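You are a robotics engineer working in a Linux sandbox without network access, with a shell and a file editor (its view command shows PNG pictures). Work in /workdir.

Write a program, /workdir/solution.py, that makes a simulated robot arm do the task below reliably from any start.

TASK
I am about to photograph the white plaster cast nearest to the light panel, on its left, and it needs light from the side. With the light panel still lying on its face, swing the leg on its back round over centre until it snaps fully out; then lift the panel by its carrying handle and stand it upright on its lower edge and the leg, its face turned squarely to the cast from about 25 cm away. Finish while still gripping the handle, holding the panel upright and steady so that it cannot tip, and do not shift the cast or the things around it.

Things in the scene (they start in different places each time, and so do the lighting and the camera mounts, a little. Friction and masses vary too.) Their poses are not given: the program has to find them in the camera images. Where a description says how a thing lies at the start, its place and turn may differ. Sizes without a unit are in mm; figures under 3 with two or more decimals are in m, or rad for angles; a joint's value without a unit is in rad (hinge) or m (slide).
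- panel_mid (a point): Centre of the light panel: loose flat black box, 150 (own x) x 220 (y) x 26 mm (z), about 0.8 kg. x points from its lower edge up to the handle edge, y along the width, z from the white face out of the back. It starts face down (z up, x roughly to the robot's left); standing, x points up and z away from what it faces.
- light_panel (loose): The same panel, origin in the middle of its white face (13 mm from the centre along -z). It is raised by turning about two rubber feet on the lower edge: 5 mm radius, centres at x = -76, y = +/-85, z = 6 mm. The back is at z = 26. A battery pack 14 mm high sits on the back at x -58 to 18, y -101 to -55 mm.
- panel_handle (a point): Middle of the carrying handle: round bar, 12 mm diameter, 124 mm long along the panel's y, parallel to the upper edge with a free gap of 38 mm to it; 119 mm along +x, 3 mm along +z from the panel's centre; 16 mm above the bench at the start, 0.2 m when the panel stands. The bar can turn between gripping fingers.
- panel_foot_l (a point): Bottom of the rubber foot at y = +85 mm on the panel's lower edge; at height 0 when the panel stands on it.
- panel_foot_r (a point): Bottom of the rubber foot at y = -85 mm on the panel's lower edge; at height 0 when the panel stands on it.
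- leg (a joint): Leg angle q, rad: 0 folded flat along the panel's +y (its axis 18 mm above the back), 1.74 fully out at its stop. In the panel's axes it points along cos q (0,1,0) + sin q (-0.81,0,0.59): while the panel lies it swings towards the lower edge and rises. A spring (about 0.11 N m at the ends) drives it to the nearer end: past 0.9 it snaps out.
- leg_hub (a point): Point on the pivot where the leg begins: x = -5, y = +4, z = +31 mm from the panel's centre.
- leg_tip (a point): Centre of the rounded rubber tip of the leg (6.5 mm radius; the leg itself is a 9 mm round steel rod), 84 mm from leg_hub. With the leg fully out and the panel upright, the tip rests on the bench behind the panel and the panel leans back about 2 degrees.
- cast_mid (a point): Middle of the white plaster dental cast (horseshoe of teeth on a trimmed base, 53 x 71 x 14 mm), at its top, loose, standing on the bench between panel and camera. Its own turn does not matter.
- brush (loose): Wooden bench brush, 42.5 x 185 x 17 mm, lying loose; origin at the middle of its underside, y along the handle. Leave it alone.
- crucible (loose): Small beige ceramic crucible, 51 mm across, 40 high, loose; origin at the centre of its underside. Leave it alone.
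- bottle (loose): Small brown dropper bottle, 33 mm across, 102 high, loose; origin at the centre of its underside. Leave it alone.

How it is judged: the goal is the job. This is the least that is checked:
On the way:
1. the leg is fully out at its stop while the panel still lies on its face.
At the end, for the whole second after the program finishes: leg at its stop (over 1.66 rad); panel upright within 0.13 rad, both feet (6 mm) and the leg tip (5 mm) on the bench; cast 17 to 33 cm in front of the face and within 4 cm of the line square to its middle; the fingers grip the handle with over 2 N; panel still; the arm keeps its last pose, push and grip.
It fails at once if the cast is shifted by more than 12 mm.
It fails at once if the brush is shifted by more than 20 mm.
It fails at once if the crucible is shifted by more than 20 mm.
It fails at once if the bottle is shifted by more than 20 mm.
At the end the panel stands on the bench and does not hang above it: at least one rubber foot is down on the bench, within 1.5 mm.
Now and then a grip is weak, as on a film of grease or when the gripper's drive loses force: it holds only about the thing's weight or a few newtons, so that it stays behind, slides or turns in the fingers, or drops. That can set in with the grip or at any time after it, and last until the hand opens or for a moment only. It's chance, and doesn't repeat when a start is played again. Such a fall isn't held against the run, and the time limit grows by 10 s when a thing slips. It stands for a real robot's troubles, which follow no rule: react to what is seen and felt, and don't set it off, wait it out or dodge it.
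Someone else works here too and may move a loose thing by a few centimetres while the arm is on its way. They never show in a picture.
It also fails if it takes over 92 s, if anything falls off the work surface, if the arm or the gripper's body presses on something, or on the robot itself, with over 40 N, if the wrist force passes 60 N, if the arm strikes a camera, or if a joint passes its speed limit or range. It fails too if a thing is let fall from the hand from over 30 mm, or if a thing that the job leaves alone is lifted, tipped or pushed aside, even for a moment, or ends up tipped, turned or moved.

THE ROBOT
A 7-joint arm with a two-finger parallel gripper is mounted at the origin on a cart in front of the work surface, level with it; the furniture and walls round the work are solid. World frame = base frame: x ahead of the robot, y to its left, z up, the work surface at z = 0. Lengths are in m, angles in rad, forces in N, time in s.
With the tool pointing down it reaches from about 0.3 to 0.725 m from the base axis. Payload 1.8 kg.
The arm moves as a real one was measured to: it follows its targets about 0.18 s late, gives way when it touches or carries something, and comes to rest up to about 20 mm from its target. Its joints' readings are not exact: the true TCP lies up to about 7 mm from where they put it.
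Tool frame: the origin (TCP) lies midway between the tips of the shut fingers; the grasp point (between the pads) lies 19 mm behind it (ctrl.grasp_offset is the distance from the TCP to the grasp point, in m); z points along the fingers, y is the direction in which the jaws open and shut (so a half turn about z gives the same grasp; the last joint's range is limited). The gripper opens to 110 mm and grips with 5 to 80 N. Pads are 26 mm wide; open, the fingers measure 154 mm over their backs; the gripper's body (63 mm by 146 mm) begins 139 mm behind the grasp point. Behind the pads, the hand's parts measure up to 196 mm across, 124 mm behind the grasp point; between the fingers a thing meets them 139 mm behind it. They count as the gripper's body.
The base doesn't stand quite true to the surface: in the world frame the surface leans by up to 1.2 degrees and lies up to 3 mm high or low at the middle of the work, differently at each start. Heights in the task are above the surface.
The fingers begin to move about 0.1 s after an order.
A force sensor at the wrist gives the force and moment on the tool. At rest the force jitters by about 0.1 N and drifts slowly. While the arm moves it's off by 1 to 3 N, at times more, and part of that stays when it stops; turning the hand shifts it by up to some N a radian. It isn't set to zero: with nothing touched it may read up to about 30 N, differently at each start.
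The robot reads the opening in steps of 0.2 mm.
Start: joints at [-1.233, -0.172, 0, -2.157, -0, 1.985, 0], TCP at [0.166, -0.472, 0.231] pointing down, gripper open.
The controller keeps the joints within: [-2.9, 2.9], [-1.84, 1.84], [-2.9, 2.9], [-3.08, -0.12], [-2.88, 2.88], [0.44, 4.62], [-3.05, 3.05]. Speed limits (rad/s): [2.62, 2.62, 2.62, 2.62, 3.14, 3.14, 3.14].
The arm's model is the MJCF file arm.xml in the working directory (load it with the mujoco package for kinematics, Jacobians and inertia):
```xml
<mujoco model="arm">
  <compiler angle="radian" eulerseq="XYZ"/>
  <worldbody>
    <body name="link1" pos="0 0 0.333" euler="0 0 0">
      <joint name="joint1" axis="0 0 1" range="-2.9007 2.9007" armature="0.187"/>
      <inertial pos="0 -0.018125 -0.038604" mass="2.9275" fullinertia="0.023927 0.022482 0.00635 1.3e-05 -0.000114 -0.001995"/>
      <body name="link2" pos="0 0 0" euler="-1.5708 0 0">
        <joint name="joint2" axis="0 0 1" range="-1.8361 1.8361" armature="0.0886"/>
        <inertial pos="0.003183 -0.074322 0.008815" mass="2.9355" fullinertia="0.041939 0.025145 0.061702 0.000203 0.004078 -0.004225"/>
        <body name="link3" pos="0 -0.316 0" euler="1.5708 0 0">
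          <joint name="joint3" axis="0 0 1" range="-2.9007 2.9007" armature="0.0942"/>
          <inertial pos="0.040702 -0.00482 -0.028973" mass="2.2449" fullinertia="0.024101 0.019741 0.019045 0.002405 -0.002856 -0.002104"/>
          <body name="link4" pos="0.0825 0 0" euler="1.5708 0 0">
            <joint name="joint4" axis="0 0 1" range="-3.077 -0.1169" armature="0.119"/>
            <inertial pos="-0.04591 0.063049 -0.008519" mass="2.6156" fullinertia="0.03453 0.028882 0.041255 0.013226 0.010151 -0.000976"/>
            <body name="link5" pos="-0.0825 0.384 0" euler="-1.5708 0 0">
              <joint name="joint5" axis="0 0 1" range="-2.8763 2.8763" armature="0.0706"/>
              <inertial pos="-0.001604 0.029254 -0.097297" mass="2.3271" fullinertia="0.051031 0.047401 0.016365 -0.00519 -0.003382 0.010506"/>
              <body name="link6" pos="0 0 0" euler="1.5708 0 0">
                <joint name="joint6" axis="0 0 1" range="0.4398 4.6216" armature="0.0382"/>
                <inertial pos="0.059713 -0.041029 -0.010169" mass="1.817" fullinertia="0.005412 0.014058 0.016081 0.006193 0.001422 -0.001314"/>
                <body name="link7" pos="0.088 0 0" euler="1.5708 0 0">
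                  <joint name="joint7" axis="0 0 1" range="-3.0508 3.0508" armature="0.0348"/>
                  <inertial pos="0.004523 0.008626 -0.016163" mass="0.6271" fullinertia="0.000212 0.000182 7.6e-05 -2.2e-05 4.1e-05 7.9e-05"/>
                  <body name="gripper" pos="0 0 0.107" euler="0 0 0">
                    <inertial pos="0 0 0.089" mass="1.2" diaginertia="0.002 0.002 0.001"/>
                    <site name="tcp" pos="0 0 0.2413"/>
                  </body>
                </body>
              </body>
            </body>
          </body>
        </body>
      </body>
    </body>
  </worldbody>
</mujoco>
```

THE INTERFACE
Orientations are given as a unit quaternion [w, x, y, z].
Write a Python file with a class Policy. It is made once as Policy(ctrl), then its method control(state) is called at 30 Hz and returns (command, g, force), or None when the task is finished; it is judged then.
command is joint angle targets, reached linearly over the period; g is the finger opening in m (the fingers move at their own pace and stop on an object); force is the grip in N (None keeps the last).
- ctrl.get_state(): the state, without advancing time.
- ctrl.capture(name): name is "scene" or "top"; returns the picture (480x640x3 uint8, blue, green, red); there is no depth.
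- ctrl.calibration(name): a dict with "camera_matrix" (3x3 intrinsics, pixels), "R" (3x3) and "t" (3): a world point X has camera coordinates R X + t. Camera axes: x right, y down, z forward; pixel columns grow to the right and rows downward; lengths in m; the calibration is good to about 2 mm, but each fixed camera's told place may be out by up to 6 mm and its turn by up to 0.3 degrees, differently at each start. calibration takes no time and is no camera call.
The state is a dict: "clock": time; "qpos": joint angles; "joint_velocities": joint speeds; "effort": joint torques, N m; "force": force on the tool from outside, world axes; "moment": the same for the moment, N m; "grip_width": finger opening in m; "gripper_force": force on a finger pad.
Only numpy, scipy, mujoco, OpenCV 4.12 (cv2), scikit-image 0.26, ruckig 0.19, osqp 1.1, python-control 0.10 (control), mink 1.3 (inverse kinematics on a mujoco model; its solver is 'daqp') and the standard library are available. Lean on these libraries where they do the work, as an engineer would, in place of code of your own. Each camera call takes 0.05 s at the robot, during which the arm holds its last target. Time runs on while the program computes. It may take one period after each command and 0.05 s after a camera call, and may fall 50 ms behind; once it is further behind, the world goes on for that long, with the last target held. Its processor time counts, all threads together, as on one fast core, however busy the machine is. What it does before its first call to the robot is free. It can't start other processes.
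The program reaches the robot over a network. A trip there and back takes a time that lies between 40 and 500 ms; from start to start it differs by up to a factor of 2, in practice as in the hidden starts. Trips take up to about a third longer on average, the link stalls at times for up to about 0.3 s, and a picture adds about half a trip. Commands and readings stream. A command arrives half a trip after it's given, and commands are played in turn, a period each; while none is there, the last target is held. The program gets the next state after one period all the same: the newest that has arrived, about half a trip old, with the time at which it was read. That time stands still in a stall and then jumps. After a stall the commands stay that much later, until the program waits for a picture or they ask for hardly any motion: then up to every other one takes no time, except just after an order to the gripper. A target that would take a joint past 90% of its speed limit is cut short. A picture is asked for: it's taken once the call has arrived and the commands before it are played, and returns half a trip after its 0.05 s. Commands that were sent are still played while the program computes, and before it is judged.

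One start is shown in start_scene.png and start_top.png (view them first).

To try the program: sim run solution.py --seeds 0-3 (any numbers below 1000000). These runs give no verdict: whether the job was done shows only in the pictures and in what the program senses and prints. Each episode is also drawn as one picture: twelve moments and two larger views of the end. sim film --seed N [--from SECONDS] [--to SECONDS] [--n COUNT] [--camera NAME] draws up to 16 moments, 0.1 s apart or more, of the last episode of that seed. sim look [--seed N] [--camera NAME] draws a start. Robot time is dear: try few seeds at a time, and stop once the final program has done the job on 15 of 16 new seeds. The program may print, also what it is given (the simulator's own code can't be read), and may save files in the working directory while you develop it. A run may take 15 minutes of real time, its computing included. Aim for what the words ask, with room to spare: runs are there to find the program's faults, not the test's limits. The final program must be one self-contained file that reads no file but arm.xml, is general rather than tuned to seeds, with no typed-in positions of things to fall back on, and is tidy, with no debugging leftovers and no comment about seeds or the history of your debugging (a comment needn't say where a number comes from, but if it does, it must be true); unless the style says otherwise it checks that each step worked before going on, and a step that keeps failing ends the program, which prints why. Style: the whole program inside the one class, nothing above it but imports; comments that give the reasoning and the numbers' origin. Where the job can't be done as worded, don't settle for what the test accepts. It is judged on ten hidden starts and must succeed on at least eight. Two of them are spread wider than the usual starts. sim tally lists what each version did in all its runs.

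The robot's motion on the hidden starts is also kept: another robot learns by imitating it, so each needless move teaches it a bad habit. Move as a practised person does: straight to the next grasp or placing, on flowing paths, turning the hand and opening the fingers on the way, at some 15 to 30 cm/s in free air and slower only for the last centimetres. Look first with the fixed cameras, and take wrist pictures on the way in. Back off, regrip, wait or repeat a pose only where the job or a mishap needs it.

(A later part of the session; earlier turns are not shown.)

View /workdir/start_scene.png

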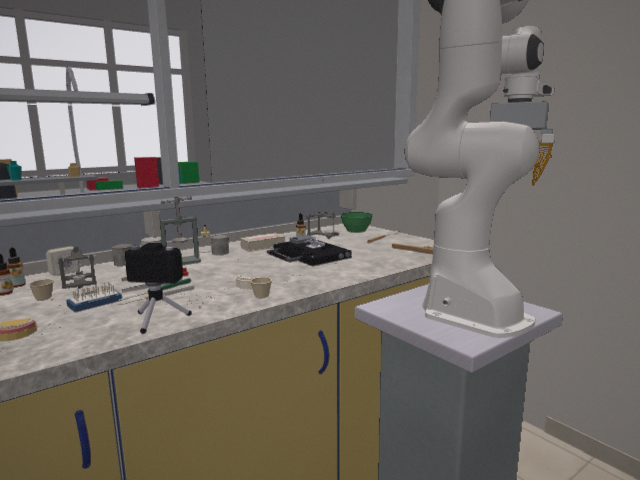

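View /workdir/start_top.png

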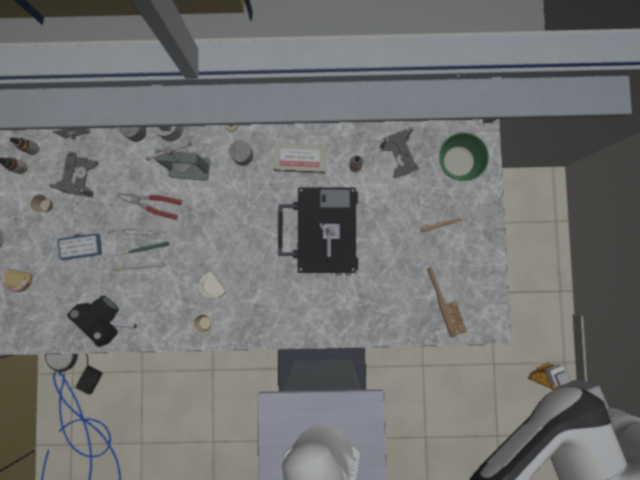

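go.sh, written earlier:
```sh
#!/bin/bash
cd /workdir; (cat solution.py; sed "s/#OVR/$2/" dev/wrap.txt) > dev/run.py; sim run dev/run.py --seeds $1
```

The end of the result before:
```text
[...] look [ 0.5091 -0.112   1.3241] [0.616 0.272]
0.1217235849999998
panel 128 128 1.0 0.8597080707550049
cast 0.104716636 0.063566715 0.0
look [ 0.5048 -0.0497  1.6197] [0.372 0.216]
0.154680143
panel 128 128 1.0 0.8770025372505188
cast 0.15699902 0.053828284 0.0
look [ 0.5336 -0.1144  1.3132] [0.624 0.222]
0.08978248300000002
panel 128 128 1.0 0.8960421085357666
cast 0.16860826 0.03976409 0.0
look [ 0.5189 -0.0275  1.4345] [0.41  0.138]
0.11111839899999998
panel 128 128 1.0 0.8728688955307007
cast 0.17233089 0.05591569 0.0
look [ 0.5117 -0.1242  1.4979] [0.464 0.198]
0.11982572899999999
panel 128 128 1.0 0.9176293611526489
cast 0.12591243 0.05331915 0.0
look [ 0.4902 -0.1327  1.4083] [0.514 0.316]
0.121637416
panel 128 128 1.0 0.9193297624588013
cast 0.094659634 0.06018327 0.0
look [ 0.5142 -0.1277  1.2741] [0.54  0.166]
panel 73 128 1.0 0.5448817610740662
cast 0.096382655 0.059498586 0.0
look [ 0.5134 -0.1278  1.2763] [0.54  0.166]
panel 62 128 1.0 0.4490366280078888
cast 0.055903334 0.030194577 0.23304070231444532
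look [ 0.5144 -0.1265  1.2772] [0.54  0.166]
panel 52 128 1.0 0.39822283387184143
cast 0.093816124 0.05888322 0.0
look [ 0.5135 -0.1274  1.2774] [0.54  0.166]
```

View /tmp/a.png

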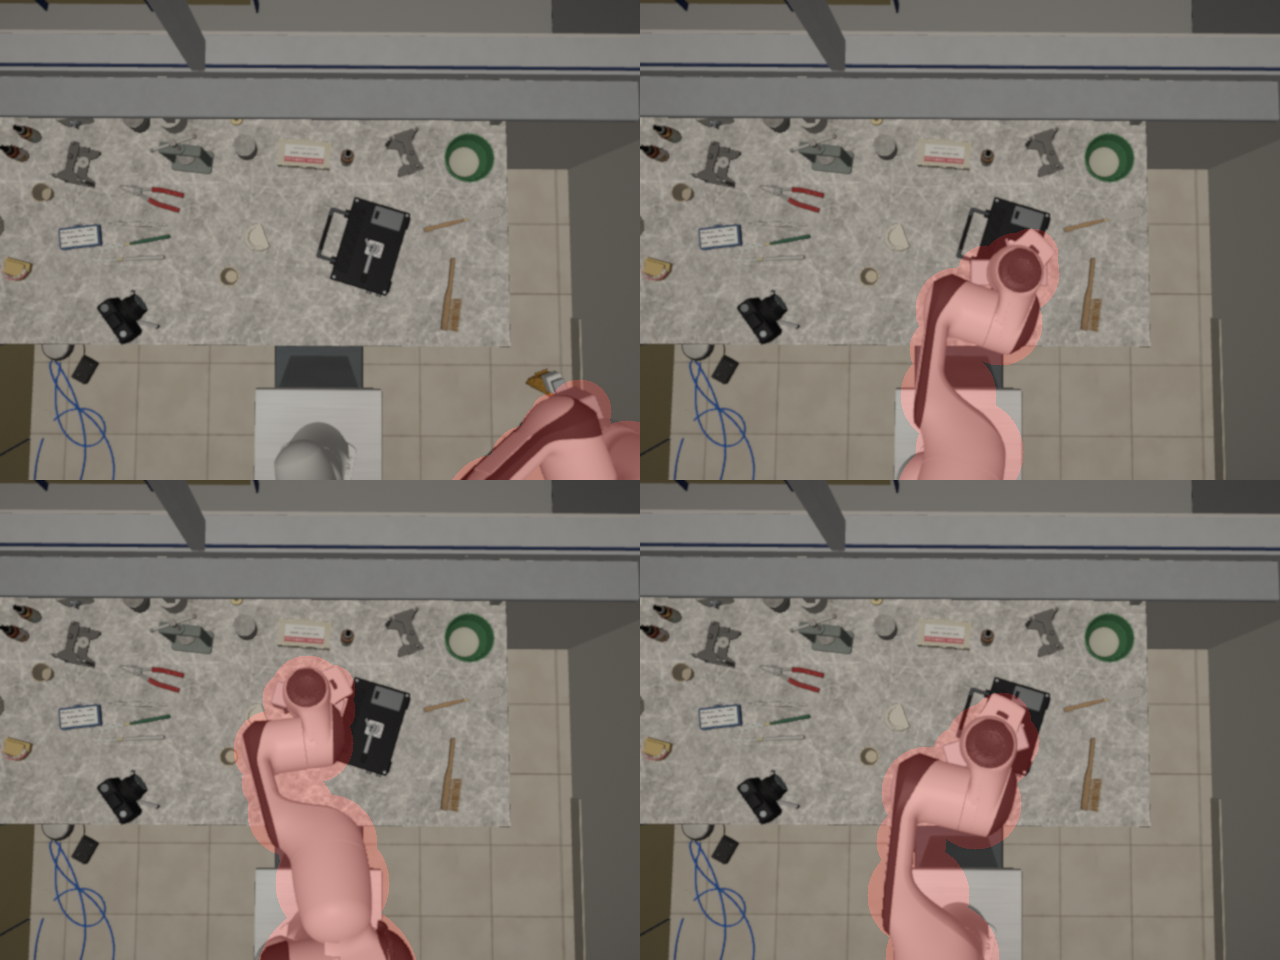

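```bash
cd /workdir; cat > dev/pl.py <<'E'
import sys; sys.path[:0]=['dev']
from util import *
import matplotlib; matplotlib.use('Agg'); import matplotlib.pyplot as P, mujoco
d=pickle.load(open(f'dev/data/r_{sys.argv[1]}.pkl','rb')); L=d['log']
m=mujoco.MjModel.from_xml_path('arm.xml'); D=mujoco.MjData(m)
g=lambda k:np.array([l[0][k] for l in L]); t=g('clock'); aim=np.array([l[2] for l in L])
def fk(q):
    D.qpos[:]=q; mujoco.mj_kinematics(m,D); return np.r_[D.site_xpos[0],D.site_xmat[0]]
A=np.array([fk(x) for x in g('qpos')]); i=np.arange(len(t))
sh=lambda dl:np.array([np.interp(i-dl,i,aim[:,j]) for j in range(3)]).T
dl=min(np.arange(2,25,.25),key=lambda dl:np.abs(sh(dl)-A[:,:3]).mean()); print('delay',dl/30,[round(p[2]['clock'],2) for p in d['pics']])
f,a=P.subplots(5,1,figsize=(18,14),sharex=True)
a[0].plot(t,A[:,:3]-[.4,0,0]);a[0].set_prop_cycle(None);a[0].plot(t,sh(dl)-[.4,0,0],':');a[1].plot(t,(A[:,:3]-sh(dl))*1e3);a[1].set_ylim(-25,25)
a[2].plot(t,g('force')-g('force')[110]);a[3].plot(t,g('moment')-g('moment')[110]);a[4].plot(t,g('grip_width')*1e3);a[4].plot(t,g('gripper_force'));a[4].set_ylim(0,85)
for x in a:x.grid()
a[4].set_xticks(np.arange(0,t[-1],1))
P.tight_layout();P.savefig('/tmp/a.png',dpi=85)
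o=[cv2.resize(p[1][120:345,200:500] if p[0]=='top' else p[1][145:295,220:420],(600,450),interpolation=cv2.INTER_CUBIC) for p in d['pics']][-12:]
while len(o)%3:o.append(o[0]*0)
cv2.imwrite('/tmp/b.png',np.vstack([np.hstack(o[i:i+3]) for i in range(0,len(o),3)]))
E
dev/go.sh 3; python3 dev/pl.py aaf4b6
```

View /tmp/a.png

View /tmp/b.png

```text
seed 3: ran (20.47 s, 0.16 s of it while the program computed)
  peaks (forces smoothed over 0.04 s; joint_speed as a share of its limit): {'wrist_N': 15.37, 'joint_speed': 0.27}; upsets: ['light_panel was moved 25 mm at 1.8 s']
  printed:
    panel 128 128 1.0 0.8597080707550049
    cast 0.104716636 0.063566715 0.0
    look [ 0.5048 -0.0497  1.6197] [0.372 0.216]
    panel 61 128 1.0 0.449669748544693
    cast 0.10807732 0.030493926 0.01285140562248996
    look [ 0.4916 -0.0286  1.6229] [0.372 0.214]
    bench -0.0031230644163063627 True
    panel 65 128 0.9846153846153847 0.4209778904914856
    cast 0.015343415 0.006053418 0.6052842273819056
    look [ 0.4921 -0.028   1.6164] [0.372 0.214]
    goal [0.4372 0.0462 1.9415] [ 0.4705 -0.0393  0.1815]
    log aaf4b6
seed 3 drawn, picture: /workdir/pics/film_10_3.png
1 run
delay 0.25 [0.16, 2.97, 8.18, 8.38, 11.03, 14.53, 16.29, 18.92, 19.12]
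```

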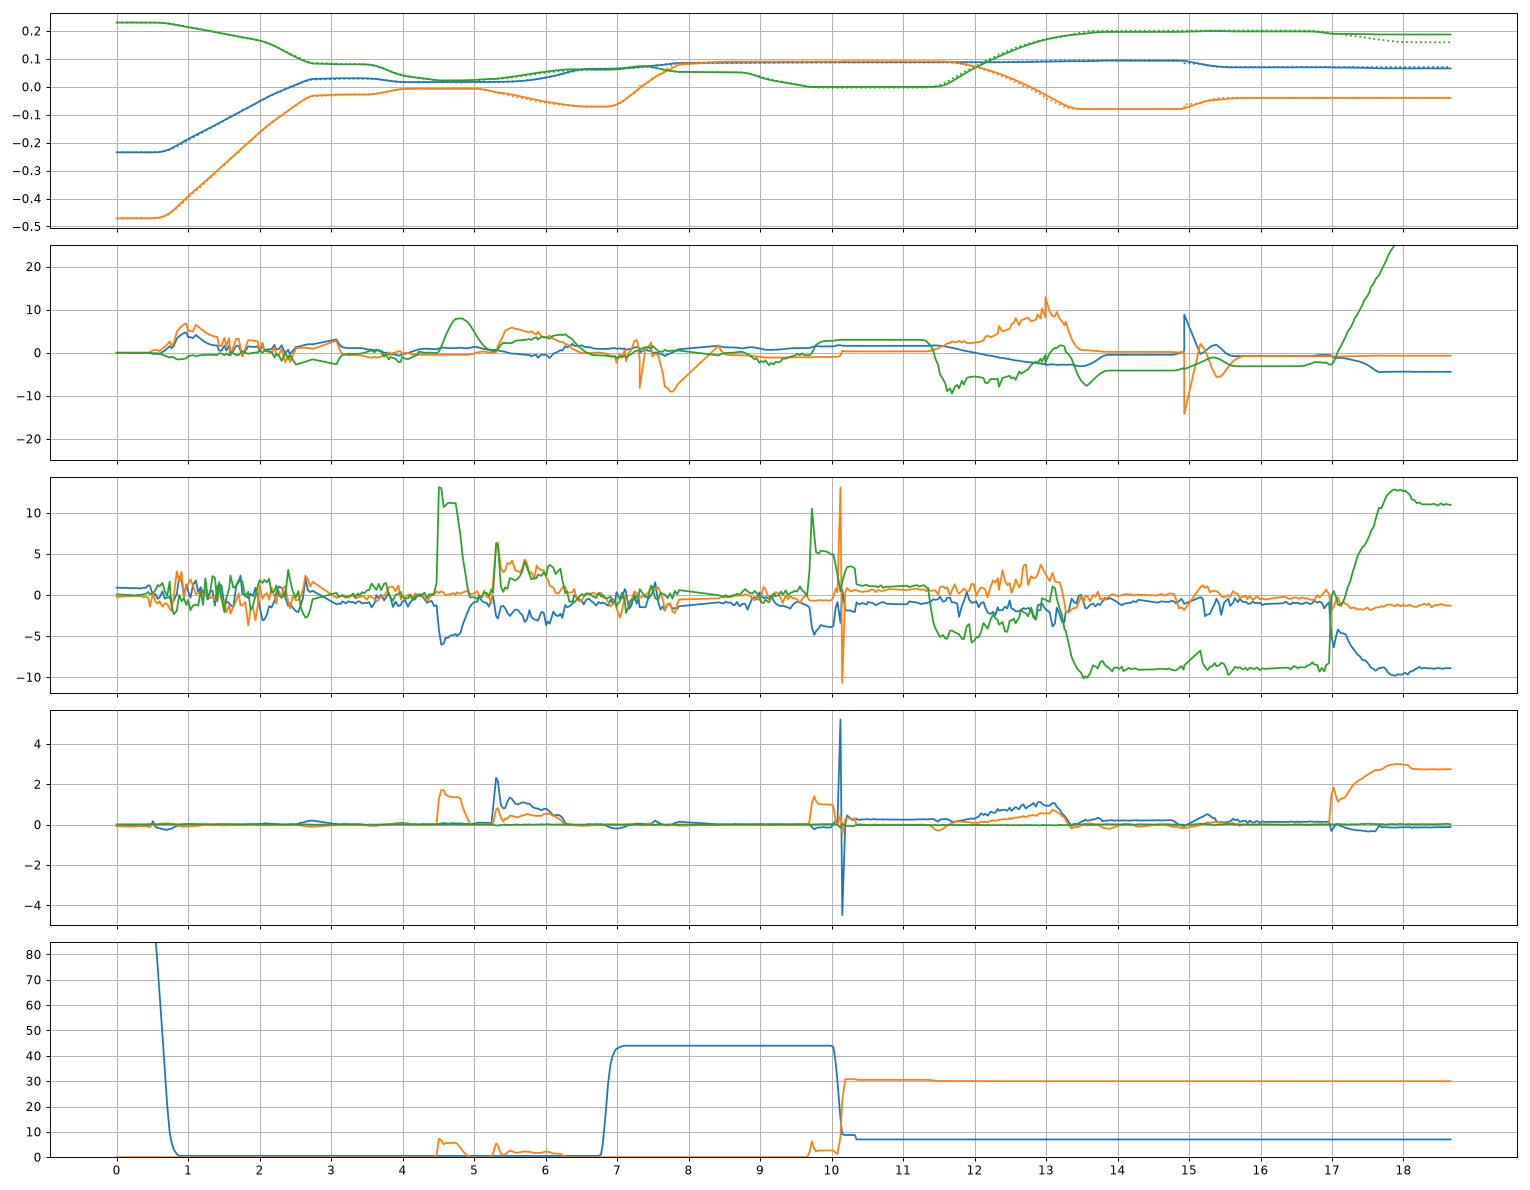

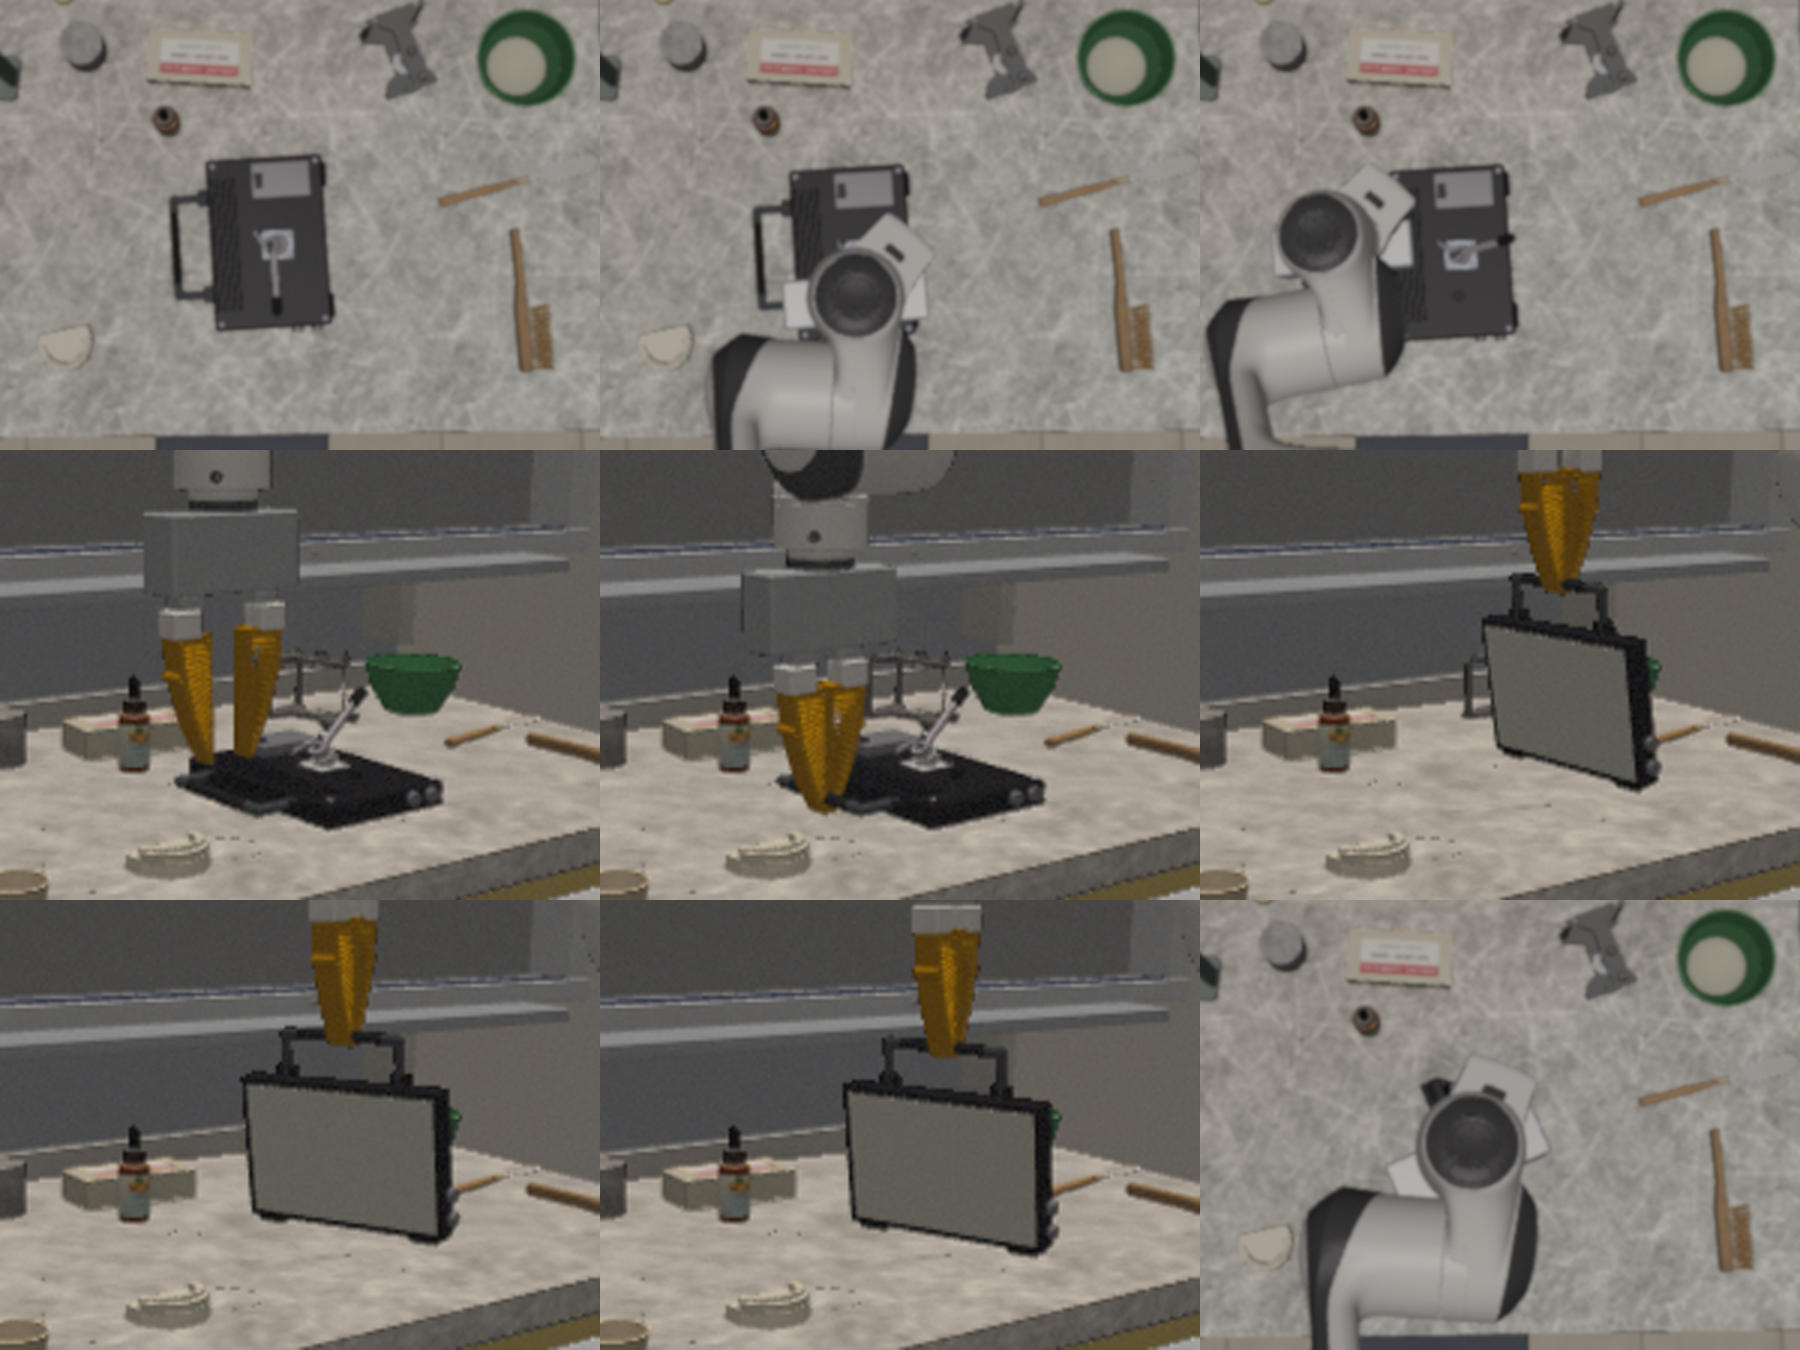

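```bash
cd /workdir; mkdir -p dev/looks; for s in $(seq 100 139); do f=$(sim look --seed $s --camera top | awk '{print $2}'); mv $f dev/looks/t$s.png; done
python3 - <<'E'
import pickle,numpy as np,cv2
np.set_printoptions(precision=2,suppress=True)
L=pickle.load(open('dev/data/id.pkl','rb'))['log']
for i in (1,95,161,242,299,365,461,527): print(i,L[i][0]['moment'],L[i][0]['force'])
o=[cv2.imread(f'dev/looks/t{s}.png')[110:350,140:500] for s in range(100,140)]
cv2.imwrite('/tmp/a.png',np.vstack([np.hstack(o[i:i+5]) for i in range(0,40,5)]))
E
```

View /tmp/a.png

```text
1 [0.17 0.01 0.04] [ 2.59  4.73 -8.48]
95 [-0.02  0.22  0.05] [-5.52  1.44 -8.27]
161 [-0.06  0.22  0.07] [-5.33  1.38 -8.29]
242 [-0.02  0.3   0.05] [-5.34  1.4  -8.57]
299 [0.06 0.24 0.04] [-3.98  3.07 -8.34]
365 [0.04 0.16 0.04] [-3.98  2.98 -8.  ]
461 [0.1  0.22 0.06] [-3.99  3.13 -8.39]
527 [-0.07  0.27  0.05] [-6.11 -0.75 -8.15]
```

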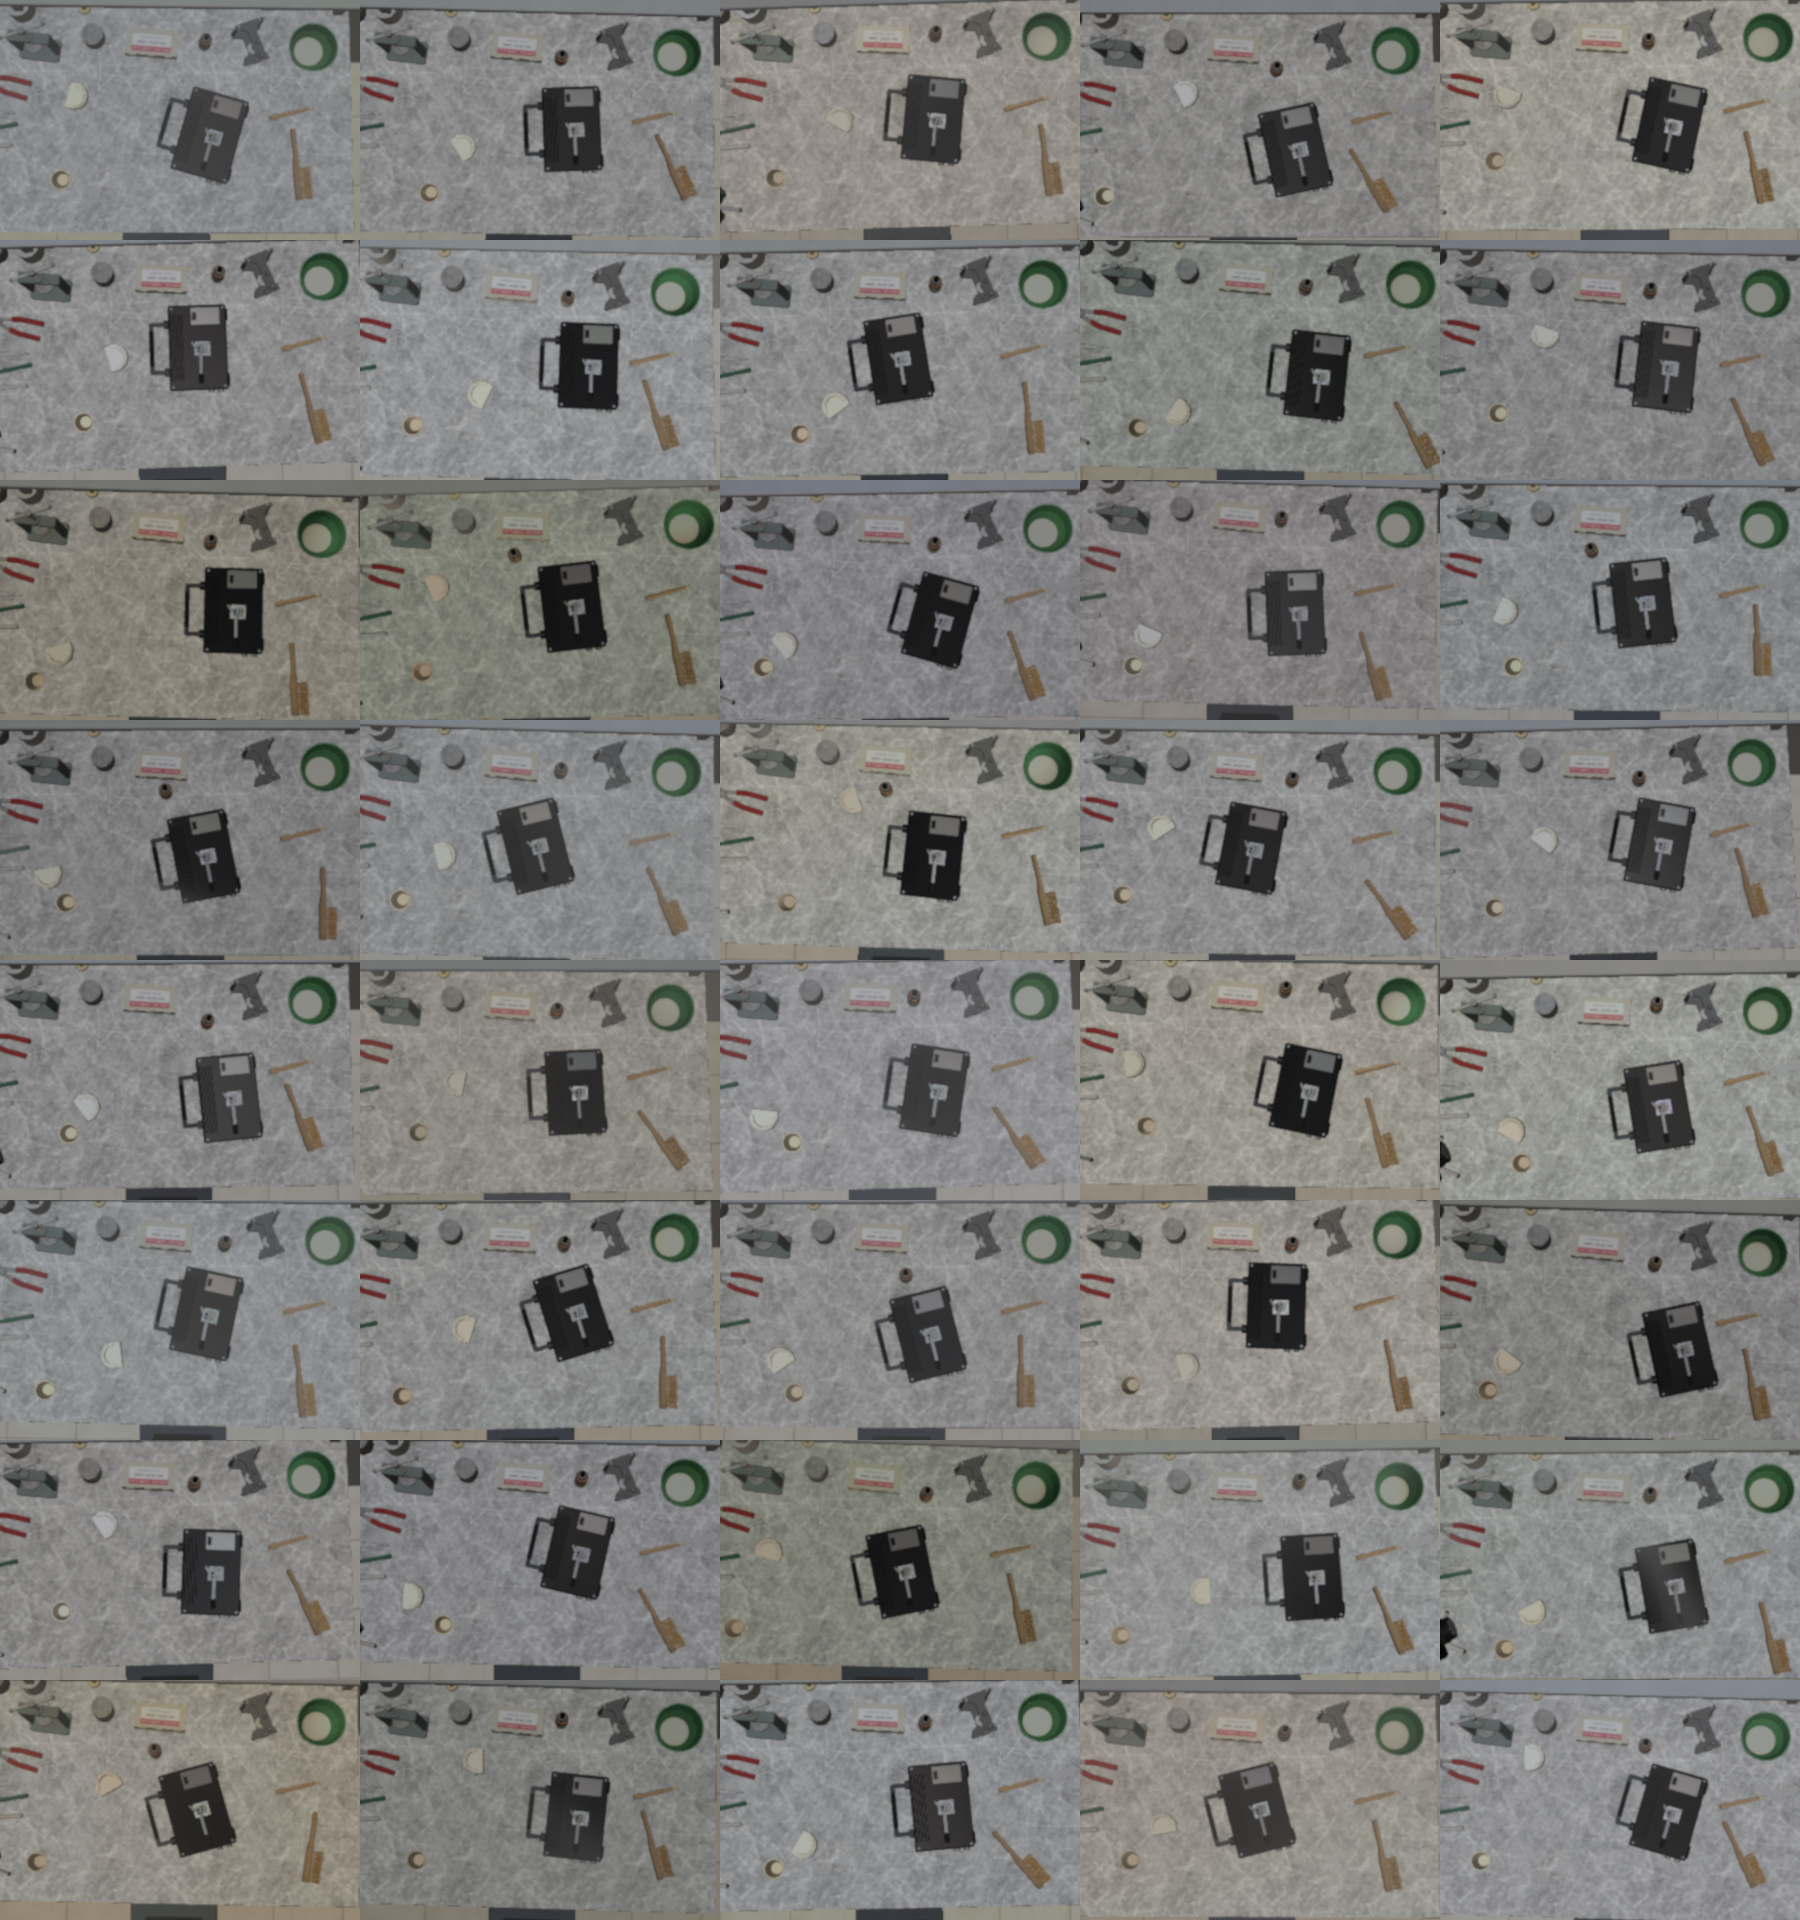

